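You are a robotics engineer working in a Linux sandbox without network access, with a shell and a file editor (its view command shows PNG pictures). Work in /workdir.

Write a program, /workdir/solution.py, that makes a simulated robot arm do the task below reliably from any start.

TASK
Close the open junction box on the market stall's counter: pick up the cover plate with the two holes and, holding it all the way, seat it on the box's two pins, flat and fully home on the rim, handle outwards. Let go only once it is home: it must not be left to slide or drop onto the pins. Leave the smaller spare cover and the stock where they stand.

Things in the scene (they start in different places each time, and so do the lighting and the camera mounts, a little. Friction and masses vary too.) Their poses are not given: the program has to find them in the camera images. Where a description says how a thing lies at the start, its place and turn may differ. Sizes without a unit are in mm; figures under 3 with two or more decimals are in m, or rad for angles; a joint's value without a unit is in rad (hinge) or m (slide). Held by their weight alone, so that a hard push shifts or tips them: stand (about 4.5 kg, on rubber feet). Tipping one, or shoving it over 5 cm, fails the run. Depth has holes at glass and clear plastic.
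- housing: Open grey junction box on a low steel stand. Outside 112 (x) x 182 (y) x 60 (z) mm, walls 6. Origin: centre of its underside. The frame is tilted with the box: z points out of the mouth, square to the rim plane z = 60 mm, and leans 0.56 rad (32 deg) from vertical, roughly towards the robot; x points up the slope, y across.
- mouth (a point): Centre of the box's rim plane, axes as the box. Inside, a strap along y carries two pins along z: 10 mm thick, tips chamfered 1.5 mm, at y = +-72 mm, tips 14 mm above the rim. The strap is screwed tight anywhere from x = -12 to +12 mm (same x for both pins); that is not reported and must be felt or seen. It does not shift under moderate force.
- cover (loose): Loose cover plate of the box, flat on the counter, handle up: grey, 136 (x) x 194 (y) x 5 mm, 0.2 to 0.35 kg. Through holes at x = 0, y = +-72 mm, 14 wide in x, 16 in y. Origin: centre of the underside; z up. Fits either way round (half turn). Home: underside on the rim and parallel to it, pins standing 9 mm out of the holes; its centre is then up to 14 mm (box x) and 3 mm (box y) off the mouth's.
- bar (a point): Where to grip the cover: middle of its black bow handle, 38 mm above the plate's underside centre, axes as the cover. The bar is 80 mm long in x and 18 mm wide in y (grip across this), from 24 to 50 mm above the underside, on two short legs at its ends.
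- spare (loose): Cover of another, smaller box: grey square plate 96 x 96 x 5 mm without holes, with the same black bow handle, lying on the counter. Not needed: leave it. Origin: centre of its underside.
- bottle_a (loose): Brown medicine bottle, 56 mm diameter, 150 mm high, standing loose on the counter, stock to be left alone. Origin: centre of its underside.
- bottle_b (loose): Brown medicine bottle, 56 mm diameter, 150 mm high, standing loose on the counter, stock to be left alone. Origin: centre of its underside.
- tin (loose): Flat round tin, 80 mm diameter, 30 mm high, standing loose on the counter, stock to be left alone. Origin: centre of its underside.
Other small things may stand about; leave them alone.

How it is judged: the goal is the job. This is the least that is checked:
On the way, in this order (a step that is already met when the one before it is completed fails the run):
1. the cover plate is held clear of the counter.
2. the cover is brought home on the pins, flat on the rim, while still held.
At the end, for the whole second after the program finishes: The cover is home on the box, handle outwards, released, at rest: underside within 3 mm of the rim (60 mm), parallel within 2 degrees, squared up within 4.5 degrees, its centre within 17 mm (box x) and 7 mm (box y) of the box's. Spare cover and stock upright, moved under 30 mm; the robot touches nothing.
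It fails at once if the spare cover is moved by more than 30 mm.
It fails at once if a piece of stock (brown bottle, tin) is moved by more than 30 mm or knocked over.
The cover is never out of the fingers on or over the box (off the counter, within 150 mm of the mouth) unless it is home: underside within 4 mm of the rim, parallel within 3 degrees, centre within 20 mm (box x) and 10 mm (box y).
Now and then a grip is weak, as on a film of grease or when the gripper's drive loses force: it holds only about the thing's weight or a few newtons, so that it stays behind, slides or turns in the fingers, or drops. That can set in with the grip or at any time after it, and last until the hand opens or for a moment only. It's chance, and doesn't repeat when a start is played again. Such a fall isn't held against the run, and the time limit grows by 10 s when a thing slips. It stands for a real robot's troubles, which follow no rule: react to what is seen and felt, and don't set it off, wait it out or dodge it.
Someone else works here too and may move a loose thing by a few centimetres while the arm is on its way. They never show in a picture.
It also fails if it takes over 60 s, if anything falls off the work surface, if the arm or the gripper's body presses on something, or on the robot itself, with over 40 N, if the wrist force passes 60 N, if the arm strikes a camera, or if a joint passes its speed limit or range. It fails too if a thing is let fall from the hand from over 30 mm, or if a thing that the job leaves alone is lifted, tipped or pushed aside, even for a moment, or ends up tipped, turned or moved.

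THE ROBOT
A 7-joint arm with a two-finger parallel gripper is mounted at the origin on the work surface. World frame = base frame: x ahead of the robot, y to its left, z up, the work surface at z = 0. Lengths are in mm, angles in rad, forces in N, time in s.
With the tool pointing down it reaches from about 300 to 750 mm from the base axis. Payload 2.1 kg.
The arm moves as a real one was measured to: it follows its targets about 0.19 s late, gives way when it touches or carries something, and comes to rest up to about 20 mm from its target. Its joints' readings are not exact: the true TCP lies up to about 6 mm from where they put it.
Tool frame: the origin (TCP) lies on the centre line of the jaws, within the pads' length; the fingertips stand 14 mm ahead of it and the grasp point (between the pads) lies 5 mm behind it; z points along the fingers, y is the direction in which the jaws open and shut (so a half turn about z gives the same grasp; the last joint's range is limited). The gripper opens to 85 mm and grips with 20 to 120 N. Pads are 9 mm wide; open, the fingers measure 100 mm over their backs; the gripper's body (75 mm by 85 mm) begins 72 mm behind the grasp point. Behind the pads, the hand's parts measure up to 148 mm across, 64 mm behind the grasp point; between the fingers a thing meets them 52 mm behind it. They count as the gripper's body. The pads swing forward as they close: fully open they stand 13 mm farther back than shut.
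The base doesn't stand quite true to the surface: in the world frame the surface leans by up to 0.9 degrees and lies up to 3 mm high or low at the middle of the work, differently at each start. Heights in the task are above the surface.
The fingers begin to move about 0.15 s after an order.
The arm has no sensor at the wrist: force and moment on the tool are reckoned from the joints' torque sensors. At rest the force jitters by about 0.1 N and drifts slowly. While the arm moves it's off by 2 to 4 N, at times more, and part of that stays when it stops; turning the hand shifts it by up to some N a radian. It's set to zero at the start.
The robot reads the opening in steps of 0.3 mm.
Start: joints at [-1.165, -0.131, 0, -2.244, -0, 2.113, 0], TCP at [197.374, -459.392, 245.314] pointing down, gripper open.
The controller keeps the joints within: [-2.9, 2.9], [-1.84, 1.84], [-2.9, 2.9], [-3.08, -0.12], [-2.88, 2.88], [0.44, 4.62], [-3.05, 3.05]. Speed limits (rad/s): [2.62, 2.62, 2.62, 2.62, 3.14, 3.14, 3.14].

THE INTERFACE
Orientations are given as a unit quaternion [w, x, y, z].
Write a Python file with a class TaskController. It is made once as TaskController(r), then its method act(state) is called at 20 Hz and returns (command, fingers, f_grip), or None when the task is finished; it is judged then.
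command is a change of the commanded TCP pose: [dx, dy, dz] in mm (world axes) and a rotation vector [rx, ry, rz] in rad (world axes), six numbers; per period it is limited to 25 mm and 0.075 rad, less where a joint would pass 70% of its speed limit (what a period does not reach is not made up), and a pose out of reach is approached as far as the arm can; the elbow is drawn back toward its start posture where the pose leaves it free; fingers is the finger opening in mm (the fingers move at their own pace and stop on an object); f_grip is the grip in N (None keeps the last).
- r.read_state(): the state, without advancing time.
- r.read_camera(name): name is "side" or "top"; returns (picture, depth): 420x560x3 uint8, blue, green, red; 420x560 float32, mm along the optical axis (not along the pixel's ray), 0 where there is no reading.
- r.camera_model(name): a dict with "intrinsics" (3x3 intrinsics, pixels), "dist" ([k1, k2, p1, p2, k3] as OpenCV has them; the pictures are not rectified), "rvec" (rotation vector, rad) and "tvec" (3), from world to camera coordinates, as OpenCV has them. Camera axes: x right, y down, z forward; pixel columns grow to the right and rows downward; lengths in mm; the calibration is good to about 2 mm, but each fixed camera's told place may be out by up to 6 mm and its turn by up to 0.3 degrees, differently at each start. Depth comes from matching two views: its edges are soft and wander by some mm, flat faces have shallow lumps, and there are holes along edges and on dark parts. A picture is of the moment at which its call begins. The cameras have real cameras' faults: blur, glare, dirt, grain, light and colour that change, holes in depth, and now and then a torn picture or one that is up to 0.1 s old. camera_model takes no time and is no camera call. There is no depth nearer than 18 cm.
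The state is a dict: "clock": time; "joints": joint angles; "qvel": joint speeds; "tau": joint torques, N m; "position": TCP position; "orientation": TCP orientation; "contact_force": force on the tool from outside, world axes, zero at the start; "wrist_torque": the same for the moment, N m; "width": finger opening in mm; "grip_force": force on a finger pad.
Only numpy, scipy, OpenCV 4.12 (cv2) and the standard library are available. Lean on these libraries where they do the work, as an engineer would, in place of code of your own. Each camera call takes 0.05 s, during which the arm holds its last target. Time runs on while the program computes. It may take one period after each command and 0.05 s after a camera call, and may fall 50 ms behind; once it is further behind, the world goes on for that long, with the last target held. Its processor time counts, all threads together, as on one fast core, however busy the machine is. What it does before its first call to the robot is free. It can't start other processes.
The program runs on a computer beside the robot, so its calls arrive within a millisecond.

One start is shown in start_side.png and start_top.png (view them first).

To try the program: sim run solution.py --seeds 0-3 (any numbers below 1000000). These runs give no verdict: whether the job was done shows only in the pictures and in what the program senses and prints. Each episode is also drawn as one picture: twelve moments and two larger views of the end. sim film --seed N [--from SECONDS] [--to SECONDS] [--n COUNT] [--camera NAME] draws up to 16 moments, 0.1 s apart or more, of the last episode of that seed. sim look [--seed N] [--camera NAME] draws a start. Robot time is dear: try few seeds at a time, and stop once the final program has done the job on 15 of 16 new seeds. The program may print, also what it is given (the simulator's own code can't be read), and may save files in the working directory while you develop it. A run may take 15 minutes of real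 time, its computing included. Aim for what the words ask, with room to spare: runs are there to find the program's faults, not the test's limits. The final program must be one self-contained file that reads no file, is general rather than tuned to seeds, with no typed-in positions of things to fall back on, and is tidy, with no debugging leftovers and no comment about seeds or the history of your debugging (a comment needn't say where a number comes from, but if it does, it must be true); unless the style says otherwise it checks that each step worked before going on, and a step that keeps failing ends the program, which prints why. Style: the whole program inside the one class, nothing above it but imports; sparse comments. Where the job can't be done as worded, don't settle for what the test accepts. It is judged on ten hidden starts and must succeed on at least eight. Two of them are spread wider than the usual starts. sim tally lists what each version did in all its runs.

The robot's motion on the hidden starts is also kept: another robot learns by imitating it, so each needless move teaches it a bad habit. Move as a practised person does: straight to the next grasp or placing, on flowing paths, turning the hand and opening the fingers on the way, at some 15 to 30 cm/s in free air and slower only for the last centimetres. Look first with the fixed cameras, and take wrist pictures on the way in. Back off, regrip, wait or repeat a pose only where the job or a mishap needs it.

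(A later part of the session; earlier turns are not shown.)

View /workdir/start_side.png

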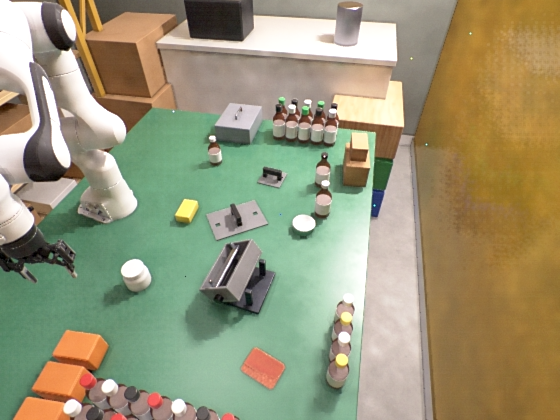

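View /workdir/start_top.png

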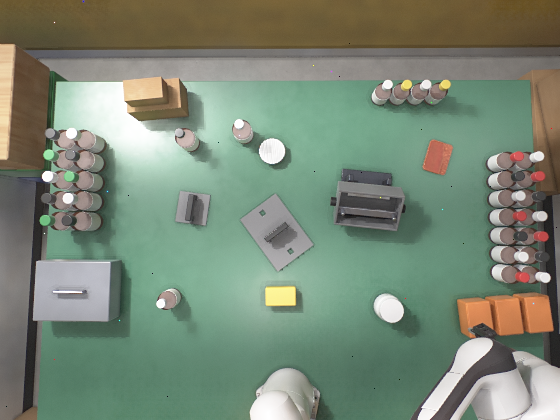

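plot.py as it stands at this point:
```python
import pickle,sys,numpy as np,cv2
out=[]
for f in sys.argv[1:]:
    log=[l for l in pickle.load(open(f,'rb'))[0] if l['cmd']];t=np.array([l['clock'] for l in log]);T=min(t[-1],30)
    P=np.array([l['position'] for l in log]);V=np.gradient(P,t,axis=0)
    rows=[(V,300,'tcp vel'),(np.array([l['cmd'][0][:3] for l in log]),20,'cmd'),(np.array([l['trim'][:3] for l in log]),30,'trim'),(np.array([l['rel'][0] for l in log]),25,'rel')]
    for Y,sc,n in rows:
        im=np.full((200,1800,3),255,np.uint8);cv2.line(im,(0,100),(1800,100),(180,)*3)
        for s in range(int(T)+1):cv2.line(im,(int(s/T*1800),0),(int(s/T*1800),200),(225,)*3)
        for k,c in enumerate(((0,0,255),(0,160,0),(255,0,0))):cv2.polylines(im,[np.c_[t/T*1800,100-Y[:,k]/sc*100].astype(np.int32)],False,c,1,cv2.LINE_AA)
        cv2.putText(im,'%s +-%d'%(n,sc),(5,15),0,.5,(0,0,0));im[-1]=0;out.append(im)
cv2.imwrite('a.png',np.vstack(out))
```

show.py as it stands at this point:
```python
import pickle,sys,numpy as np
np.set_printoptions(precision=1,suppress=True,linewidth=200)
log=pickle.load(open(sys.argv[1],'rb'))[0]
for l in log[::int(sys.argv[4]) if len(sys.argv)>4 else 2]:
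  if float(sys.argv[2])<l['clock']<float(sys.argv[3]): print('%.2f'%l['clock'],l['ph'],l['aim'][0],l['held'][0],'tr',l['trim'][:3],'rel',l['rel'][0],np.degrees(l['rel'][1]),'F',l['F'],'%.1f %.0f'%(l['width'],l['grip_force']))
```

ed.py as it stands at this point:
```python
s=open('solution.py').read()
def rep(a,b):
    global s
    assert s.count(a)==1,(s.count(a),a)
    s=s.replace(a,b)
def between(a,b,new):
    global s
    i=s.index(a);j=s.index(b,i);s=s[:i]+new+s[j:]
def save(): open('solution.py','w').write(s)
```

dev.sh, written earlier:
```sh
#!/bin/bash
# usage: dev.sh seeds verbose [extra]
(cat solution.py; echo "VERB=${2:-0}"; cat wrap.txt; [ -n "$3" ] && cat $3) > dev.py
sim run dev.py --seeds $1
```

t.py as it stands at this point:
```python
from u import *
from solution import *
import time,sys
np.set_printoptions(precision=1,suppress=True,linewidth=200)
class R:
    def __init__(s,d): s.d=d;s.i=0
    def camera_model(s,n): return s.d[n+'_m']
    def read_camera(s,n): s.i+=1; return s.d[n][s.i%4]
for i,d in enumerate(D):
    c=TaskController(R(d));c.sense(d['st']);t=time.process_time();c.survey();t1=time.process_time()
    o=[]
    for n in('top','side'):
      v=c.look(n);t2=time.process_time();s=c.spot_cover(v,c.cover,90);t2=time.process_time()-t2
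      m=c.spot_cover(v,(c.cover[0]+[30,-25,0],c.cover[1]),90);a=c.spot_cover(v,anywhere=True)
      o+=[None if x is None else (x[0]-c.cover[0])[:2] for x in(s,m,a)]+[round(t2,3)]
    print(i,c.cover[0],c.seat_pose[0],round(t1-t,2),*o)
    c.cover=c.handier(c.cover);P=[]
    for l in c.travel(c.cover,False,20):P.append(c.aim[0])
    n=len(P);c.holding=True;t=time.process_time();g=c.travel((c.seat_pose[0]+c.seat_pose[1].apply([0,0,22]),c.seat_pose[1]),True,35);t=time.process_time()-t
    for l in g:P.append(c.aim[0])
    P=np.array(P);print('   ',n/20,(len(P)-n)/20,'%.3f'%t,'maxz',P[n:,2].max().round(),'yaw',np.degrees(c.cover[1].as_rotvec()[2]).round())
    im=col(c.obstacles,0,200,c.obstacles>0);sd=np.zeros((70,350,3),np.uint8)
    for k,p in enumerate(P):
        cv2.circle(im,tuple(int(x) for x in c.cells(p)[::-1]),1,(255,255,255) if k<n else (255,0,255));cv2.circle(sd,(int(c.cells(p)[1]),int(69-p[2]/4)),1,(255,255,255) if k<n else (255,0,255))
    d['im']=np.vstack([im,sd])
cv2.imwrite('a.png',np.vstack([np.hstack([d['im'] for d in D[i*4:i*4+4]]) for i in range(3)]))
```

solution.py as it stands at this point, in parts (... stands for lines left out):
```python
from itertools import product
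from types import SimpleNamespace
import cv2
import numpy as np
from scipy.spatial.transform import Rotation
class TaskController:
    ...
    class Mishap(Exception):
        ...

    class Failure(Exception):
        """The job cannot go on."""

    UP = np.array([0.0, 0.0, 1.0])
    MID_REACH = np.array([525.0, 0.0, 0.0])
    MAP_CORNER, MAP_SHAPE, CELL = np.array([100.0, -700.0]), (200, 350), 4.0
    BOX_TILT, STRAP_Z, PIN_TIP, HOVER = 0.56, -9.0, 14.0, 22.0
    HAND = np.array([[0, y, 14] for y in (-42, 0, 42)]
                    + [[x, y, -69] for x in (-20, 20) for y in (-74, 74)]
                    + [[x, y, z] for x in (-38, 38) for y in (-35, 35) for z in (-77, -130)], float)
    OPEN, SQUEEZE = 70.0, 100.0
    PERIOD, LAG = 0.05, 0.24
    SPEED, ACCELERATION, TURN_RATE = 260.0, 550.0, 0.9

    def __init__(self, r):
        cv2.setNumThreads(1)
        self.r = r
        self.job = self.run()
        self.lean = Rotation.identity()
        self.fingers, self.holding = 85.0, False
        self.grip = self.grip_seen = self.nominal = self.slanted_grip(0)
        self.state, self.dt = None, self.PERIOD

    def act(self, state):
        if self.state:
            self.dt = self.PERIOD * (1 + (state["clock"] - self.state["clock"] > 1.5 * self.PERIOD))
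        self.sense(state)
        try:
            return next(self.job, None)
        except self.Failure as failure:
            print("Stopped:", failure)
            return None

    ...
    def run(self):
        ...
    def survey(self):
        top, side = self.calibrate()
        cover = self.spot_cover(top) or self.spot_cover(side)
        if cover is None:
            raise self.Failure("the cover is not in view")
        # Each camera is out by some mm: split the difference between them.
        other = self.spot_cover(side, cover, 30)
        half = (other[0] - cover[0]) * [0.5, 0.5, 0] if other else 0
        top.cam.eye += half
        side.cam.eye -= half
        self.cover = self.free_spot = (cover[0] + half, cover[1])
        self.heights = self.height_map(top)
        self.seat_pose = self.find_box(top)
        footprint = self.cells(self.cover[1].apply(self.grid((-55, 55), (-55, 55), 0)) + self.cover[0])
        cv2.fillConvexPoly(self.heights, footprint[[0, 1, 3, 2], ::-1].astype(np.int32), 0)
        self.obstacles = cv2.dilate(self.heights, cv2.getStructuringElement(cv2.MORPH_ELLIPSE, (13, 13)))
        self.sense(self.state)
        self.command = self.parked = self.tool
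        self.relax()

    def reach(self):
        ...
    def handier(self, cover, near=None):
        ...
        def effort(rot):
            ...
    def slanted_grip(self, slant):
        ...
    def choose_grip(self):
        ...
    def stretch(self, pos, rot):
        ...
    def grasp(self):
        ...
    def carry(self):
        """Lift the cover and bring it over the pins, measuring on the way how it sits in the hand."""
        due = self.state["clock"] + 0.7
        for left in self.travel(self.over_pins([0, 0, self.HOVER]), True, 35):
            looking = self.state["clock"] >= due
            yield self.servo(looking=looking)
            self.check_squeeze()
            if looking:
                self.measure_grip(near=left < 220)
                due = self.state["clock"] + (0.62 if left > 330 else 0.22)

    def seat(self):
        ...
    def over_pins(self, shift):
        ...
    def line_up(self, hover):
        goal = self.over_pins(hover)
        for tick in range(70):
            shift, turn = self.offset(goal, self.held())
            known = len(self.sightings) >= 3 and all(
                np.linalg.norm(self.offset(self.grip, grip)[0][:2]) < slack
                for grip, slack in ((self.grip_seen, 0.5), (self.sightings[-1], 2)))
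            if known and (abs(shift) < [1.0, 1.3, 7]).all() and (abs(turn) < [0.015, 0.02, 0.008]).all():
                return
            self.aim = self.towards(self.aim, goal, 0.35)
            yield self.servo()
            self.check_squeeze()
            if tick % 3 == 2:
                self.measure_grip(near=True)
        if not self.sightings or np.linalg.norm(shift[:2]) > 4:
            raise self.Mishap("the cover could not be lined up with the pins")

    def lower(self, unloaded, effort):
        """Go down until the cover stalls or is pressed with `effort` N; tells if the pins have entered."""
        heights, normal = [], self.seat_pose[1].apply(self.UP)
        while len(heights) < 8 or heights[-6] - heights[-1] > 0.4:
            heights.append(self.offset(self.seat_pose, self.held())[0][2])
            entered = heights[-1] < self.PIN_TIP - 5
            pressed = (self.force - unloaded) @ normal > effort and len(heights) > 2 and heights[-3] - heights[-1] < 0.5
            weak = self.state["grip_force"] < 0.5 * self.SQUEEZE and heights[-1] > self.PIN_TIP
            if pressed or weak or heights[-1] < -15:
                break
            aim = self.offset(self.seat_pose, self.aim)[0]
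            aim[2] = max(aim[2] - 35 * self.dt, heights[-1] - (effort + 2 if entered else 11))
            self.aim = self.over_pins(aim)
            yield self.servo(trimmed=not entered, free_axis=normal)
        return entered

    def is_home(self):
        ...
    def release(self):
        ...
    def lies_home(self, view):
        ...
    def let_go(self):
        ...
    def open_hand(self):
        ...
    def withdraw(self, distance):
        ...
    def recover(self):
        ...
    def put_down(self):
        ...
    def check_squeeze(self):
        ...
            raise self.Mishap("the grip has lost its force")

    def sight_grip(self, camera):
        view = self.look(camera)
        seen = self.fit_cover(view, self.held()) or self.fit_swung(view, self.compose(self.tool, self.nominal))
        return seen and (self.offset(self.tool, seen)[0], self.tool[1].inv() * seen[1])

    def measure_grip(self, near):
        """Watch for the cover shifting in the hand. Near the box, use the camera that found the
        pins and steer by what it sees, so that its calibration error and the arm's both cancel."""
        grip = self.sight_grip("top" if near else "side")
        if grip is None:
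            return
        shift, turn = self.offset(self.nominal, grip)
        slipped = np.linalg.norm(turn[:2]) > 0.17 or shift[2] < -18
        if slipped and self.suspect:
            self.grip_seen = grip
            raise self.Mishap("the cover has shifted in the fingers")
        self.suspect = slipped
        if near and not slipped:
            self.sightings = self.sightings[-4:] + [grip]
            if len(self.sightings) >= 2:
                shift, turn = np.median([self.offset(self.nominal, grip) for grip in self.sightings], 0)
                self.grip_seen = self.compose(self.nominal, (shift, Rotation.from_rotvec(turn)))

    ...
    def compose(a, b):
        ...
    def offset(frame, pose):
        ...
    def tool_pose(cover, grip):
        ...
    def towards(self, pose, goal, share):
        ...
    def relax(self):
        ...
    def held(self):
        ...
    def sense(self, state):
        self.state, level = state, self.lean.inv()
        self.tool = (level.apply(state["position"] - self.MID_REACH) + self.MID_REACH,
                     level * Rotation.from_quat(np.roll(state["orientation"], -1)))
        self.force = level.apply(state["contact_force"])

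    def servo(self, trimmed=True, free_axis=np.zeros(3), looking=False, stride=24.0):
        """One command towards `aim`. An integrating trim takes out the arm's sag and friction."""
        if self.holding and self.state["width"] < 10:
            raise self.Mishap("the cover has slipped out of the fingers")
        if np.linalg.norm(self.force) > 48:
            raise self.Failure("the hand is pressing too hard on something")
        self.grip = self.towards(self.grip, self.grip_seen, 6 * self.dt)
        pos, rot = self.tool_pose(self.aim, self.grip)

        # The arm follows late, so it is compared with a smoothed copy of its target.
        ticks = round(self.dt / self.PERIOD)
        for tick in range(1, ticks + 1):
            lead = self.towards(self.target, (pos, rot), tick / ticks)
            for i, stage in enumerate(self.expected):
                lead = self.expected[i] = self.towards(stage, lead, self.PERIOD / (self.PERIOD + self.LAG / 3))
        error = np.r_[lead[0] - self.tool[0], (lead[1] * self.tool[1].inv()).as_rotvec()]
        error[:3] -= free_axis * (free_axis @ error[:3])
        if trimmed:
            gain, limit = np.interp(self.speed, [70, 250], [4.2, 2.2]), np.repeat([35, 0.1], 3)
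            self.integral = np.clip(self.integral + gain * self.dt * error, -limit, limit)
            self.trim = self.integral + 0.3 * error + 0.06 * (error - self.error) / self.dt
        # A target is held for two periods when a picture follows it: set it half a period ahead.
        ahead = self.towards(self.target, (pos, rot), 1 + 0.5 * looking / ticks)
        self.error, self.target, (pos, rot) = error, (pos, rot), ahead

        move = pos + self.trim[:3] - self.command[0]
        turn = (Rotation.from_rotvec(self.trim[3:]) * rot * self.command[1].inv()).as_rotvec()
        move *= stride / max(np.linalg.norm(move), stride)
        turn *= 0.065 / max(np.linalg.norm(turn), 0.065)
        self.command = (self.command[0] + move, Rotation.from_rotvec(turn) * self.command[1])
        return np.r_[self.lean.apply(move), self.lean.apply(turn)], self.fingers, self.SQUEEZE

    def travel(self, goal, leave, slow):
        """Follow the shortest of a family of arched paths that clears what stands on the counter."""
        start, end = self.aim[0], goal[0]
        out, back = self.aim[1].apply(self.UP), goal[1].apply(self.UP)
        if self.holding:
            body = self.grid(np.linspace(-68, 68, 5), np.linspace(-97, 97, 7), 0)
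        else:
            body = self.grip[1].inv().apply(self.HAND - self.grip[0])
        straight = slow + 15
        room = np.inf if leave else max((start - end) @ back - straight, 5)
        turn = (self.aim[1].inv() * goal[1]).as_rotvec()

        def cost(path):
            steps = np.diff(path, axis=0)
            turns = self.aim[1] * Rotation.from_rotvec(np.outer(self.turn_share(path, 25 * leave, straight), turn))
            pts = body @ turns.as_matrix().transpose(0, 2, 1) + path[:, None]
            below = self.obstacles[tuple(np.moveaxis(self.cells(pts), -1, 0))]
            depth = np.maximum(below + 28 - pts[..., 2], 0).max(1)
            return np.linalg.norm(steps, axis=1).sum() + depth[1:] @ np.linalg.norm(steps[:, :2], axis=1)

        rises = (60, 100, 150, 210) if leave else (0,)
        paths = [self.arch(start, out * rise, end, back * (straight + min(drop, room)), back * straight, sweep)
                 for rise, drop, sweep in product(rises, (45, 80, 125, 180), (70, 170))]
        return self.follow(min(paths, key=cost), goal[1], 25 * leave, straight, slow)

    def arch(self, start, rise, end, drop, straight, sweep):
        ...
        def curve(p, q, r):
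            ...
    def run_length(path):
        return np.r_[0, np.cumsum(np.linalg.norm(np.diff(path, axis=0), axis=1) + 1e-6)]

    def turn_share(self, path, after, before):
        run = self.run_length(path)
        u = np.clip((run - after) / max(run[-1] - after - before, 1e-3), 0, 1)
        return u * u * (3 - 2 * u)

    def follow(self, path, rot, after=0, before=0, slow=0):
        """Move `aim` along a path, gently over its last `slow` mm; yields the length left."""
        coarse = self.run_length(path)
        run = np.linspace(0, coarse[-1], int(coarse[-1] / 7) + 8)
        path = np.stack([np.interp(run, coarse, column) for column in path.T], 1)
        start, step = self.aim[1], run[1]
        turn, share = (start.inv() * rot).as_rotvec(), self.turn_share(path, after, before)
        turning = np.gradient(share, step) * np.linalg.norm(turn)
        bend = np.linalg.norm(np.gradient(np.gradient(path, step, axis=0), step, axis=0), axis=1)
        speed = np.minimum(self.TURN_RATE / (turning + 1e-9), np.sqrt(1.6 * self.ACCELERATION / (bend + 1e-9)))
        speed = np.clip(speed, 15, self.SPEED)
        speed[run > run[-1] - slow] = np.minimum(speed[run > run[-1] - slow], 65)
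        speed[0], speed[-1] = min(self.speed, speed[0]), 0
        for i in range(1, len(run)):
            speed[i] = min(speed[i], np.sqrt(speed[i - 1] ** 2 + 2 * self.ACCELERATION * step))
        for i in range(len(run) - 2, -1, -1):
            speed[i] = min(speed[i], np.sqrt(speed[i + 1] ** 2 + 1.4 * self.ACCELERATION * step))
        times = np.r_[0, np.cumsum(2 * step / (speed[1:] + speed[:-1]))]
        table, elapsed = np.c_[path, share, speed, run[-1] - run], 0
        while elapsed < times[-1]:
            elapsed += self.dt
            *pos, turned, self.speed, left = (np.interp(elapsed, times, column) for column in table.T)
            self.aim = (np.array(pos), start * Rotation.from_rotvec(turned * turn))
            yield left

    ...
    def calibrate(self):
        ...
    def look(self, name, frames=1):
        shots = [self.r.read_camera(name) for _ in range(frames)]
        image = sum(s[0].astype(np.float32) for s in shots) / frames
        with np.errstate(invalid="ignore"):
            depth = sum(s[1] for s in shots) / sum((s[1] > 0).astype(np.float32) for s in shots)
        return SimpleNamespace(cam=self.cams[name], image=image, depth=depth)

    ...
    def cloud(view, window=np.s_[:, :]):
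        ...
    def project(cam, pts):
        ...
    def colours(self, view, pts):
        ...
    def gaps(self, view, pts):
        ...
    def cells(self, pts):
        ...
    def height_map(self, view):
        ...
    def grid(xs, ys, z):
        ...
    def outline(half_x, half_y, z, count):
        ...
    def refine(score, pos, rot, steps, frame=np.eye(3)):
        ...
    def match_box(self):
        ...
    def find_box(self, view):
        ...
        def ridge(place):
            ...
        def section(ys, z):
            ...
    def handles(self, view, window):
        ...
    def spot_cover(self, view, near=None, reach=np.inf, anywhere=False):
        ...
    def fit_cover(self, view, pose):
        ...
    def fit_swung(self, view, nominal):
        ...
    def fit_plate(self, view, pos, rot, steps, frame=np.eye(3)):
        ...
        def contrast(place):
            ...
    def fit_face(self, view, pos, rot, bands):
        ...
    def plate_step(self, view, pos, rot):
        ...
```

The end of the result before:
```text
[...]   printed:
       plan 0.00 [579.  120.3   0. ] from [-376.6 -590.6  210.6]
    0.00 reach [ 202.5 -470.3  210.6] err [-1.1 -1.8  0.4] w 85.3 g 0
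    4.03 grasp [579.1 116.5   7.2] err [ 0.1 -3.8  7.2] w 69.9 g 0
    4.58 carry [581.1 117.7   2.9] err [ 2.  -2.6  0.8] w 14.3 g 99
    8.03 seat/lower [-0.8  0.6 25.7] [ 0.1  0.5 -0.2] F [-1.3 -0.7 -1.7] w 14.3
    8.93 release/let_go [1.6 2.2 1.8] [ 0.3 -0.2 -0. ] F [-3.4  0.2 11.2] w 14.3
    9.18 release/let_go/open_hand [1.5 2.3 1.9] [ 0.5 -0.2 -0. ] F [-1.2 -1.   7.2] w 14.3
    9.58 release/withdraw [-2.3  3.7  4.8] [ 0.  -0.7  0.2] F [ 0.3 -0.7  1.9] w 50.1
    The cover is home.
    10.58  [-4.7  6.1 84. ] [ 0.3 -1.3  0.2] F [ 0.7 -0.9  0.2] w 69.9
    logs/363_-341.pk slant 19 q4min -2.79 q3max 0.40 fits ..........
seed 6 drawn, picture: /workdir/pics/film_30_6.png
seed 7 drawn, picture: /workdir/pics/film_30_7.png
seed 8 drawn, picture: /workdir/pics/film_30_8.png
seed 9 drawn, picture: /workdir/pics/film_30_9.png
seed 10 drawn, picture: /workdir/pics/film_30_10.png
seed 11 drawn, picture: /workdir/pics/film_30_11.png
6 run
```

```bash
cd /workdir; python3 plot.py logs/532_-247.pk logs/531_-247.pk; python3 show.py logs/532_-247.pk 6.8 10.7 2
```

View /workdir/a.png

View /workdir/pics/film_30_8.png

```text
6.93 carry [ 521.  -245.5  119.9] [ 520.2 -243.1  126.2] tr [12.1 -4.1 11.7] rel [ 2.5  2.2 27.9] [0.2 0.1 0.1] F [ 2.2  2.1 -6.5] 14.6 99
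7.03 seat/line_up [ 521.  -245.5  119.9] [ 521.6 -243.1  121.9] tr [10.9 -5.  13. ] rel [ 1.3  2.4 23.6] [0.2 0.1 0.1] F [ 0.7  3.5 -4.9] 14.6 99
7.13 seat/line_up [ 521.  -245.5  119.9] [ 522.2 -243.8  119.9] tr [ 9.9 -5.1 12.9] rel [ 0.9  1.9 21.5] [0.1 0.2 0.1] F [ 0.9  2.8 -4.4] 14.6 99
7.28 seat/line_up [ 521.  -245.5  119.9] [ 522.3 -245.6  120.4] tr [ 8.8 -4.3 12.2] rel [ 1.4  0.  21.7] [ 0.   0.1 -0. ] F [ 0.5  2.1 -5.3] 14.6 99
7.43 seat/line_up [ 521.  -245.5  119.9] [ 522.  -246.7  120.7] tr [ 8.2 -3.6 12.2] rel [ 1.4 -1.1 22.1] [-0.  -0.4 -0.1] F [ 1.1  0.4 -3.8] 14.6 99
7.53 seat/line_up [ 521.  -245.5  119.9] [ 522.  -246.6  120.8] tr [ 7.7 -3.5 12.1] rel [ 1.4 -1.  22.2] [ 0.  -0.5 -0.1] F [ 1.3  0.5 -3.7] 14.6 99
7.68 seat/line_up [ 521.  -245.5  119.9] [ 522.3 -246.   120.8] tr [ 6.8 -3.5 11.6] rel [ 1.6 -0.3 22.1] [ 0.  -0.6 -0. ] F [ 1.4  1.5 -3.2] 14.6 99
7.83 seat/line_up [ 521.  -245.5  119.9] [ 522.4 -245.7  120.8] tr [ 6.1 -3.3 11.2] rel [ 1.7  0.  22. ] [ 0.1 -0.4 -0.1] F [ 1.4  1.5 -3. ] 14.6 99
7.93 seat/line_up [ 521.  -245.5  119.9] [ 522.4 -245.7  120.8] tr [ 5.7 -3.1 10.9] rel [ 1.7  0.  22. ] [ 0.  -0.3 -0.1] F [ 1.5  1.5 -3. ] 14.6 99
8.08 seat/line_up [ 521.  -245.5  119.9] [ 522.4 -245.6  120.8] tr [ 4.8 -3.  10.3] rel [ 1.7  0.1 22. ] [-0.  -0.2 -0.1] F [ 1.7  0.8 -2.7] 14.6 99
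8.23 seat/line_up [ 521.  -245.5  119.9] [ 522.4 -245.6  120.7] tr [ 4.  -2.9  9.9] rel [ 1.7  0.1 22. ] [ 0.  -0.2 -0.1] F [ 1.6  0.9 -3. ] 14.6 99
8.33 seat/line_up [ 521.  -245.5  119.9] [ 522.3 -245.8  120.8] tr [ 3.6 -2.6  9.5] rel [ 1.6 -0.1 22.1] [ 0.  -0.3 -0.1] F [ 1.6  0.8 -3.1] 14.6 99
8.48 seat/line_up [ 521.  -245.5  119.9] [ 522.3 -245.9  120.8] tr [ 2.8 -2.5  9. ] rel [ 1.6 -0.2 22.1] [-0.  -0.2 -0. ] F [ 1.4  1.4 -2.7] 14.6 99
8.63 seat/line_up [ 521.  -245.5  119.9] [ 522.2 -246.   120.7] tr [ 2.2 -2.1  8.5] rel [ 1.5 -0.4 22. ] [-0.  -0.3  0.1] F [ 1.6  0.9 -2.8] 14.6 99
8.73 seat/line_up [ 521.  -245.5  119.9] [ 522.2 -246.1  120.6] tr [ 1.8 -1.8  8.2] rel [ 1.5 -0.5 22. ] [-0.1 -0.2  0.1] F [ 1.7  1.4 -2.8] 14.6 99
8.88 seat/line_up [ 521.  -245.5  119.9] [ 522.  -246.4  120.6] tr [ 1.3 -1.3  7.7] rel [ 1.4 -0.8 22.1] [-0.1 -0.2  0.2] F [ 1.4  2.3 -2.9] 14.6 99
9.03 seat/line_up [ 521.  -245.5  119.9] [ 521.8 -246.4  120.5] tr [ 0.8 -0.9  7.5] rel [ 1.1 -0.8 22.1] [-0.2 -0.2  0.2] F [ 1.8  2.  -3.7] 14.6 99
9.13 seat/lower [ 522.8 -245.7  116.9] [ 521.5 -246.3  120.3] tr [ 0.8 -0.7  7.4] rel [ 0.7 -0.7 22. ] [-0.2 -0.1  0.2] F [ 2.5  1.6 -4.2] 14.6 99
9.23 seat/lower [ 524.7 -246.   113.9] [ 521.2 -246.1  119.7] tr [ 0.9 -0.4  7.5] rel [ 0.1 -0.5 21.8] [-0.2 -0.   0.2] F [ 2.2  1.3 -3.8] 14.6 99
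9.33 seat/lower [ 526.5 -246.2  111. ] [ 520.7 -245.7  118.1] tr [ 2.  -0.8  8.1] rel [-1.2 -0.3 20.7] [-0.1  0.1  0.2] F [ 0.4  2.  -3.4] 14.6 99
9.43 seat/lower [ 528.4 -246.5  108. ] [ 519.9 -244.8  115.1] tr [ 3.9 -1.6  9.4] rel [-3.5  0.5 18.6] [-0.   0.4  0.2] F [-0.3  2.9 -2.5] 14.6 99
9.53 seat/lower [ 529.9 -246.7  105.5] [ 519.1 -243.8  111.6] tr [ 6.1 -2.7 10.8] rel [-6.1  1.5 16.1] [0.1 0.7 0.2] F [-1.4  3.3 -4.4] 14.6 99
9.63 seat/lower [ 531.  -246.8  103.8] [ 519.8 -243.6  109.6] tr [ 7.1 -3.  11.5] rel [-6.7  1.7 14.1] [0.1 0.9 0.2] F [-2.1  5.4  6.9] 14.6 101
9.73 seat/lower [ 531.  -246.8  103.8] [ 521.7 -244.5  110.9] tr [ 7.  -3.  11.5] rel [-4.3  1.1 14.1] [ 0.1  0.7 -0.1] F [ 0.9  2.  -2.1] 14.6 100
9.83 seat/lower [ 531.9 -246.9  102.4] [ 524.4 -244.9  110.5] tr [ 7.6 -3.9 11.9] rel [-2.2  1.  12.3] [ 0.1  0.5 -0.3] F [ 2.2  1.8 -3.1] 14.6 99
9.93 seat/lower [ 533.3 -247.1  100. ] [ 526.4 -244.9  108.5] tr [ 8.6 -4.7 12.6] rel [-1.6  1.3  9.6] [ 0.1  0.5 -0.3] F [ 1.1  2.6 -4.2] 14.6 99
10.03 seat/lower [ 535.2 -247.4   97. ] [ 528.2 -245.1  106.2] tr [ 8.6 -4.7 12.6] rel [-1.3  1.4  6.7] [ 0.   0.4 -0.4] F [-0.5  1.5 -3.2] 14.6 99
10.13 seat/lower [ 537.  -247.6   94.1] [ 529.9 -245.7  104.2] tr [ 8.6 -4.7 12.6] rel [-0.8  1.   4. ] [ 0.   0.2 -0.4] F [-0.9  1.1 -2.6] 14.6 99
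10.23 seat/lower [ 538.9 -247.9   91.1] [ 531.6 -246.3  101.8] tr [ 8.6 -4.7 12.6] rel [-0.6  0.6  1.1] [ 0.   0.1 -0.3] F [ 0.2  1.3 -3.2] 14.6 99
10.33 seat/lower [ 539.8 -248.    89.6] [ 532.5 -246.8  101.5] tr [ 8.6 -4.7 12.6] rel [0.  0.2 0.3] [ 0.   0.  -0.4] F [0.6 1.2 1. ] 14.6 100
10.43 seat/lower [ 539.8 -248.    89.6] [ 532.7 -247.   101.6] tr [ 8.6 -4.7 12.6] rel [0.3 0.1 0.3] [ 0.1 -0.  -0.4] F [-0.3  1.7  5. ] 14.6 100
10.53 seat/lower [ 539.8 -248.    89.6] [ 532.8 -247.   101.6] tr [ 8.6 -4.7 12.6] rel [0.4 0.1 0.3] [ 0.1 -0.  -0.4] F [-0.3  1.7  5.2] 14.6 100
10.68 release/let_go [ 532.8 -246.9  101.6] [ 532.7 -247.   101.6] tr [0. 0. 0.] rel [0.3 0.1 0.2] [ 0.1 -0.1 -0.4] F [-0.2  1.8  5.9] 14.6 100
```

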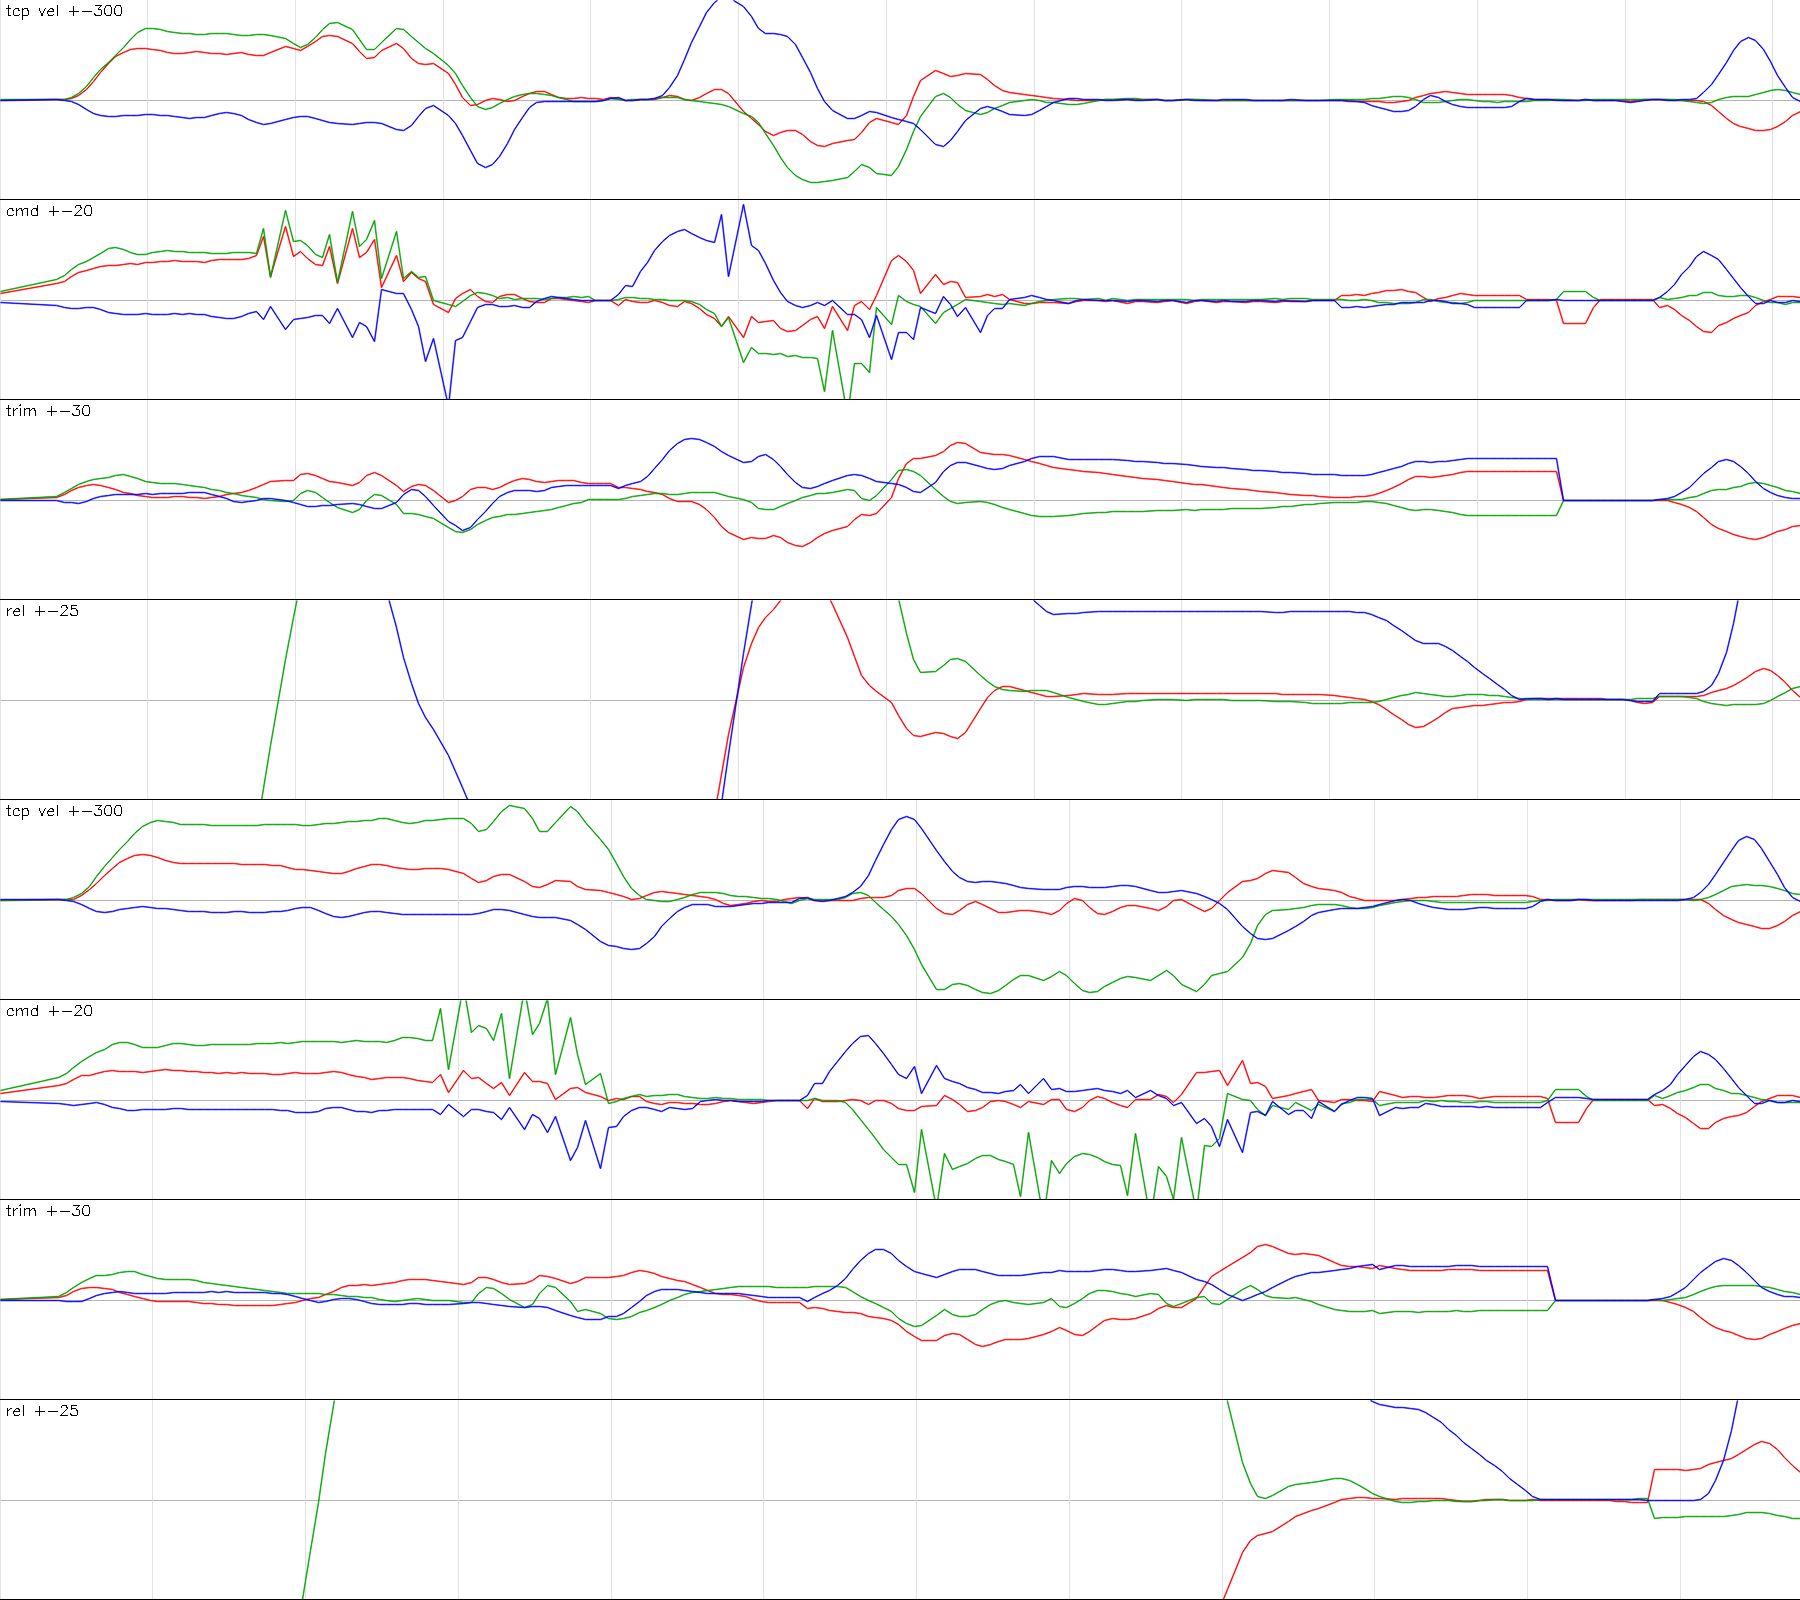

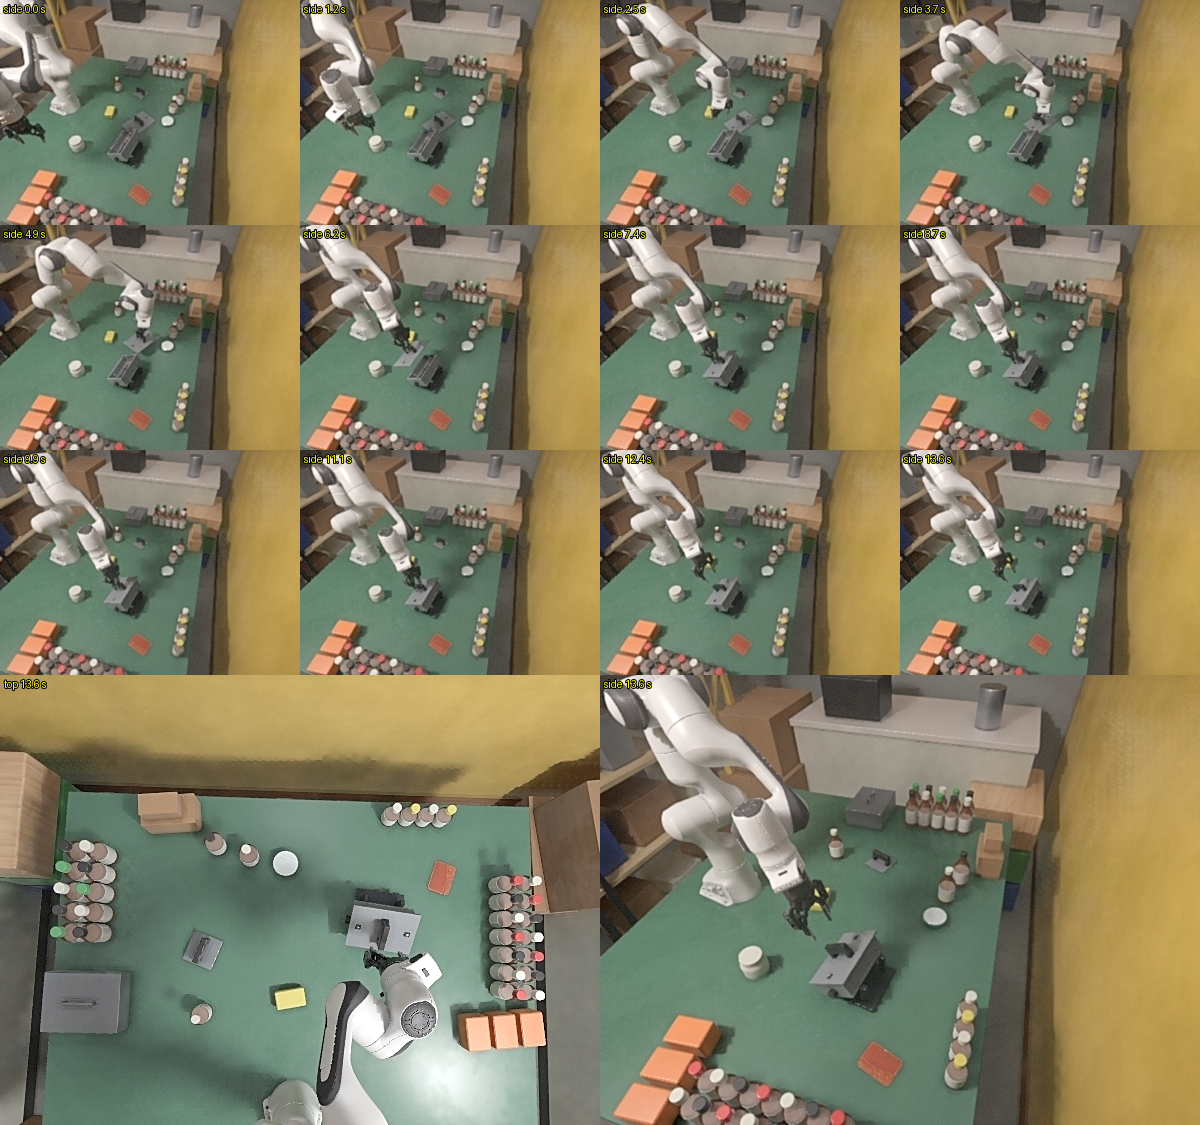

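```bash
cd /workdir; python3 - <<'E'
import ed
from ed import *
between("    def act(self, state):","        try:\n            return next","    def act(self, state):\n        self.sense(state)\n")
rep("        self.state, self.dt = None, self.PERIOD\n","        self.commanded_at = np.inf\n")
rep("        self.force = level.apply(state[\"contact_force\"])\n","        self.force = level.apply(state[\"contact_force\"])\n        self.dt = self.PERIOD * (1 + (state[\"clock\"] - self.commanded_at > 1.5 * self.PERIOD))\n")
rep("        self.command = (self.command[0] + move, Rotation.from_rotvec(turn) * self.command[1])\n","        self.command = (self.command[0] + move, Rotation.from_rotvec(turn) * self.command[1])\n        self.commanded_at = self.state[\"clock\"]\n")
rep("        shots = [self.r.read_camera(name) for _ in range(frames)]\n","        tool = self.tool\n        shots = [self.r.read_camera(name) for _ in range(frames)]\n        self.sense(self.r.read_state())\n")
rep("image=image, depth=depth)","image=image, depth=depth, tool=tool)")
between("        seen = self.fit_cover(view, self.held()) or","    def measure_grip",'''        seen = (self.fit_cover(view, self.compose(view.tool, self.grip))
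                or self.fit_swung(view, self.compose(view.tool, self.nominal)))
        return seen and (self.offset(view.tool, seen)[0], view.tool[1].inv() * seen[1])

''')
rep("        self.sense(self.state)\n","        self.sense(self.r.read_state())\n")
rep("self.HOVER]), True, 35)","self.HOVER]), True, 38, self.SEATING_SPEED)")
rep("SPEED, ACCELERATION, TURN_RATE = 260.0,","SPEED, SEATING_SPEED, ACCELERATION, TURN_RATE = 260.0, 32.0,")
rep("aim[2] - 35 * self.dt","aim[2] - self.SEATING_SPEED * self.dt")
rep("def travel(self, goal, leave, slow):","def travel(self, goal, leave, slow, arrival=0):")
rep("25 * leave, straight, slow)","25 * leave, straight, slow, arrival)")
rep("before=0, slow=0):","before=0, slow=0, arrival=0):")
rep("""        speed[run > run[-1] - slow] = np.minimum(speed[run > run[-1] - slow], 65)
        speed[0], speed[-1] = min(self.speed, speed[0]), 0
""","""        speed = np.minimum(speed, np.interp(run[-1] - run, [0, slow + 1, slow + 2], [40, 75, self.SPEED]))
        speed[0], speed[-1] = min(self.speed, speed[0]), arrival
""")
rep("[1.0, 1.3, 7]).all() and (abs(turn) < [0.015, 0.02, 0.008])","[2.0, 2.5, 12]).all() and shift[2] > -3 and (abs(turn) < [0.02, 0.025, 0.012])")
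rep("(self.grip_seen, 0.5)","(self.grip_seen, 0.7)")
rep("""        while len(heights) < 8 or heights[-6] - heights[-1] > 0.4:
            heights.append(self.offset(self.seat_pose, self.held())[0][2])
            entered = heights[-1] < self.PIN_TIP - 5
            pressed = (self.force - unloaded) @ normal > effort and len(heights) > 2 and heights[-3] - heights[-1] < 0.5
            weak = self.state["grip_force"] < 0.5 * self.SQUEEZE and heights[-1] > self.PIN_TIP
            if pressed or weak or heights[-1] < -15:
                break
            aim = self.offset(self.seat_pose, self.aim)[0]
            aim[2] = max(aim[2] - self.SEATING_SPEED * self.dt, heights[-1] - (effort + 2 if entered else 11))
""","""        while True:
            height = self.offset(self.seat_pose, self.held())[0][2]
            heights.append(height)
            entered = height < self.PIN_TIP - 5
            still = np.count_nonzero(np.array(heights) < height + 0.5)
            pressed = (self.force - unloaded) @ normal > effort
            weak = self.state["grip_force"] < 0.5 * self.SQUEEZE and height > self.PIN_TIP
            if still > (3 if pressed else 7 if entered else 12) or weak or height < -15:
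                return entered
            aim = self.offset(self.seat_pose, self.aim)[0]
            aim[2] = max(aim[2] - self.SEATING_SPEED * self.dt, height - (effort + 2 if entered else 11))
""")
rep("free_axis=normal)\n        return entered\n","free_axis=normal)\n")
rep("0.56, -9.0, 14.0, 22.0","0.56, -8.5, 14.0, 21.0")
rep("            self.aim = self.towards(self.aim, goal, 0.35)\n            yield self.servo()\n","            self.aim = self.towards(self.aim, goal, 0.35)\n            yield self.servo()\n")
save()
E
sed -i 's/    def camera_model(s,n)/    def read_state(s): return s.d["st"]\n    def camera_model(s,n)/' t.py
sed -i 's/v.depth.astype(np.float16),s.tool/v.depth.astype(np.float16),v.tool/' wrap.txt
./dev.sh 12-19 0 | grep -vE "let_go/open|withdraw|drawn|plan 0.00|0.00 reach|printed"
```

```text
seed 12: ran (15.4 s, 0.25 s of it while the program computed)
  peaks (forces smoothed over 0.04 s; joint_speed as a share of its limit): {'wrist_N': 13.33, 'joint_speed': 0.39}
       plan 0.35 [607.2 341.2   0. ] from [-406.1 -805.4  210.6]
    4.90 grasp [609.4 336.5   9.4] err [ 2.3 -4.7  9.4] w 69.9 g 0
    5.45 carry [608.8 341.3   2.1] err [ 1.6  0.1 -0.1] w 14.6 g 100
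    9.25 seat/line_up [ 1.7 -0.  30.3] [-0.1  0.1 -0.1] F [ 0.5 -2.1 -0.7] w 14.6
    11.00 seat/lower [ 1.3  0.1 19.5] [-0.   0.2  0.3] F [-2.6 -2.2 -1.1] w 14.6
    12.30 release/let_go [-1.1  0.3  2.1] [ 0.1  0.1 -0.2] F [-4.  -0.7 12.4] w 14.6
    The cover is home.
    13.95  [-7.2 -4.5 79.4] [ 0.7 -0.4  0.8] F [-0.1 -1.7  1.6] w 69.9
    logs/599_-279.pk slant 8 q4min -2.64 q3max 0.47 fits ..................
seed 13: ran (13.05 s, 0.2 s of it while the program computed)
  peaks (forces smoothed over 0.04 s; joint_speed as a share of its limit): {'wrist_N': 12.04, 'joint_speed': 0.38}; upsets: ['cover was moved 32 mm at 3.5 s']
       plan 0.35 [586.9 398.8   0. ] from [-388.8 -863.6  209.6]
       plan 3.80 [569.3 372.4   0. ] from [ -50.4 -127.7  104.9]
    4.95 grasp [570.5 369.4   7.9] err [ 1.2 -3.   7.9] w 69.9 g 0
    5.50 carry [570.6 372.2   3.7] err [ 1.2 -0.2  1.6] w 14.6 g 99
    9.00 seat/lower [ 1.4  0.6 28.9] [-0.2 -0.2  0.1] F [ 0.8  1.7 -2.3] w 14.6
    10.00 release/let_go [ 0.2 -0.   2.6] [ 0.  -0.1  0.1] F [-1.  -0.1 10.1] w 14.6
    The cover is home.
    11.65  [-4.9 -4.1 83.7] [-0.5 -0.3 -0.5] F [ 0.7 -1.  -0.3] w 69.9
    logs/568_-129.pk slant 13 q4min -2.68 q3max 0.57 fits .........
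seed 14: ran (12.3 s, 0.2 s of it while the program computed)
  peaks (forces smoothed over 0.04 s; joint_speed as a share of its limit): {'wrist_N': 13.69, 'joint_speed': 0.55}
       plan 0.35 [571.8   1.8   0. ] from [-370.9 -467.1  209.3]
    3.75 grasp [571.5  -1.1   6.7] err [-0.3 -2.8  6.7] w 69.9 g 0
    4.30 carry [573.6  -0.5   2.8] err [ 1.9 -2.2  0.7] w 14.6 g 99
    8.05 seat/line_up [ 4.   0.7 29. ] [ 0.2 -0.5 -0.1] F [-0.6  1.2 -4. ] w 14.6
    8.20 seat/lower [ 1.2  0.6 22.8] [ 0.2 -0.2  0.1] F [-2.5  0.6 -4.2] w 14.6
    9.25 release/let_go [ 0.2 -0.5  1.6] [ 0.1 -0.   0.2] F [-3.5  2.7 12.3] w 14.6
    The cover is home.
    10.90  [-6.8  0.3 80.7] [ 0.2 -0.3  0.3] F [ 2.1  2.7 -0.9] w 69.9
    logs/588_-239.pk slant 10 q4min -2.51 q3max 0.43 fits ............
seed 15: ran (10.86 s, 0.21 s of it while the program computed)
  peaks (forces smoothed over 0.04 s; joint_speed as a share of its limit): {'wrist_N': 10.12, 'joint_speed': 0.28}
       plan 0.35 [489.2 -81.2   0. ] from [-290.2 -379.   215.9]
    3.30 grasp [488.9 -84.2   6.2] err [-0.3 -2.9  6.2] w 69.9 g 0
    3.85 carry [491.3 -83.    2.9] err [ 2.1 -1.8  0.8] w 14.3 g 99
    6.70 seat/lower [ 0.5  1.3 27.7] [ 0.1 -0.2 -0.1] F [-1.3  0.2  0.9] w 14.3
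    7.80 release/let_go [ 0.5 -0.   2.1] [-0.2 -0.2  0.1] F [-4.5 -1.5 13.2] w 14.3
    The cover is home.
    9.45  [-6.7 -8.1 81. ] [-0.3 -0.7  0.6] F [-0.2 -1.3  2.4] w 69.9
    logs/625_-211.pk slant 8 q4min -2.51 q3max 0.39 fits .........
seed 16: ran (13.71 s, 0.21 s of it while the program computed)
  peaks (forces smoothed over 0.04 s; joint_speed as a share of its limit): {'wrist_N': 13.55, 'joint_speed': 0.36}; upsets: ['cover was moved 20 mm at 3.4 s']
       plan 0.34 [479.2 384.9   0. ] from [-280.5 -849.6  206. ]
       plan 3.64 [499.3 380.5   0. ] from [ -38.6 -160.4  104.7]
    4.89 grasp [500.7 377.4   7.2] err [ 1.4 -3.2  7.2] w 69.9 g 0
    5.44 carry [502.2 381.5   3.9] err [2.9 1.  1.8] w 14.6 g 100
    9.54 seat/lower [ 1.1 -0.8 31.1] [-0.  -0.1 -0. ] F [-1.4 -1.2 -2.3] w 14.6
    10.64 release/let_go [0.9 0.  2. ] [ 0.2 -0.1 -0.2] F [-3.4  2.4 13.6] w 14.6
    The cover is home.
    12.29  [-1.3  4.7 82.1] [ 0.8 -0.1  0.1] F [-0.8 -0.4  1.2] w 69.9
    logs/573_-317.pk slant 8 q4min -2.64 q3max 0.54 fits ..........
seed 17: ran (11.93 s, 0.13 s of it while the program computed)
  peaks (forces smoothed over 0.04 s; joint_speed as a share of its limit): {'wrist_N': 15.54, 'joint_speed': 0.25}
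       plan 0.33 [498.1  97.2   0. ] from [-297.3 -561.1  216.7]
    3.88 grasp [498.   94.    7.1] err [-0.1 -3.3  7.1] w 69.9 g 0
    4.43 carry [500.8  94.3   2.4] err [ 2.7 -2.9  0.2] w 14.6 g 100
    7.68 seat/line_up [ 2.3  2.2 25.8] [ 0.1 -0.  -0. ] F [ 0.  -1.3 -0.6] w 14.6
    7.78 seat/lower [ 1.9  1.7 24.4] [ 0.1 -0.1 -0.1] F [-0.6 -1.1  1. ] w 14.6
    8.93 release/let_go [ 0.2 -0.1  1.6] [ 0.3 -0.2 -0. ] F [-4.7  3.1 14.7] w 14.6
    The cover is home.
    10.58  [-2.3  0.5 78.9] [ 0.1 -0.3  0.1] F [ 0.  -2.2  0.4] w 69.9
    logs/446_-350.pk slant 14 q4min -2.62 q3max 0.42 fits .........
seed 18: ran (11.94 s, 0.14 s of it while the program computed)
  peaks (forces smoothed over 0.04 s; joint_speed as a share of its limit): {'wrist_N': 13.76, 'joint_speed': 0.39}; upsets: ['cover was moved 35 mm at 2.5 s']
       plan 0.34 [615.7 -10.3   0. ] from [-412.  -456.4  218. ]
       plan 2.59 [646.2   6.6   0. ] from [-135.1 -131.5  114.3]
    3.94 grasp [645.8   3.9   8.3] err [-0.4 -2.7  8.3] w 69.9 g 0
    4.49 carry [647.1   4.7   2.5] err [ 0.9 -1.9  0.4] w 14.6 g 99
    7.89 seat/lower [ 1.3  0.1 27.6] [ 0.2  0.1 -0.3] F [ 0.5 -1.4 -1.1] w 14.6
    8.94 release/let_go [0.6 1.2 1.8] [ 0.4 -0.2 -0.1] F [-1.  -1.5 11.9] w 14.6
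    The cover is home.
    10.59  [-9.  -0.5 82. ] [ 0.2 -1.   0.8] F [-0.3 -0.8 -1. ] w 69.9
    logs/399_-349.pk slant 17 q4min -2.73 q3max 0.34 fits .........
seed 19: ran (11.9 s, 0.15 s of it while the program computed)
  peaks (forces smoothed over 0.04 s; joint_speed as a share of its limit): {'wrist_N': 12.65, 'joint_speed': 0.39}
       plan 0.35 [399.  142.8   0. ] from [-197.6 -604.9  217.4]
    3.95 grasp [400.4 141.2   2.7] err [ 1.4 -1.6  2.7] w 69.9 g 0
    4.50 carry [402.4 144.6   2.1] err [ 3.3  1.9 -0. ] w 14.6 g 99
    7.85 seat/lower [ 1.1  0.4 30.6] [-0.  -0.1 -0.2] F [-2.1  0.6 -5. ] w 14.6
    8.90 release/let_go [0.3 0.2 3.4] [ 0.1 -0.   0. ] F [-6.2  1.6  7.6] w 14.6
    The cover is home.
    10.55  [-15.2  -5.9  84.4] [-0.4 -0.1 -0.1] F [-2.2  2.8 -2.3] w 69.9
    logs/581_-243.pk slant 10 q4min -2.77 q3max 0.64 fits .........
8 run
```

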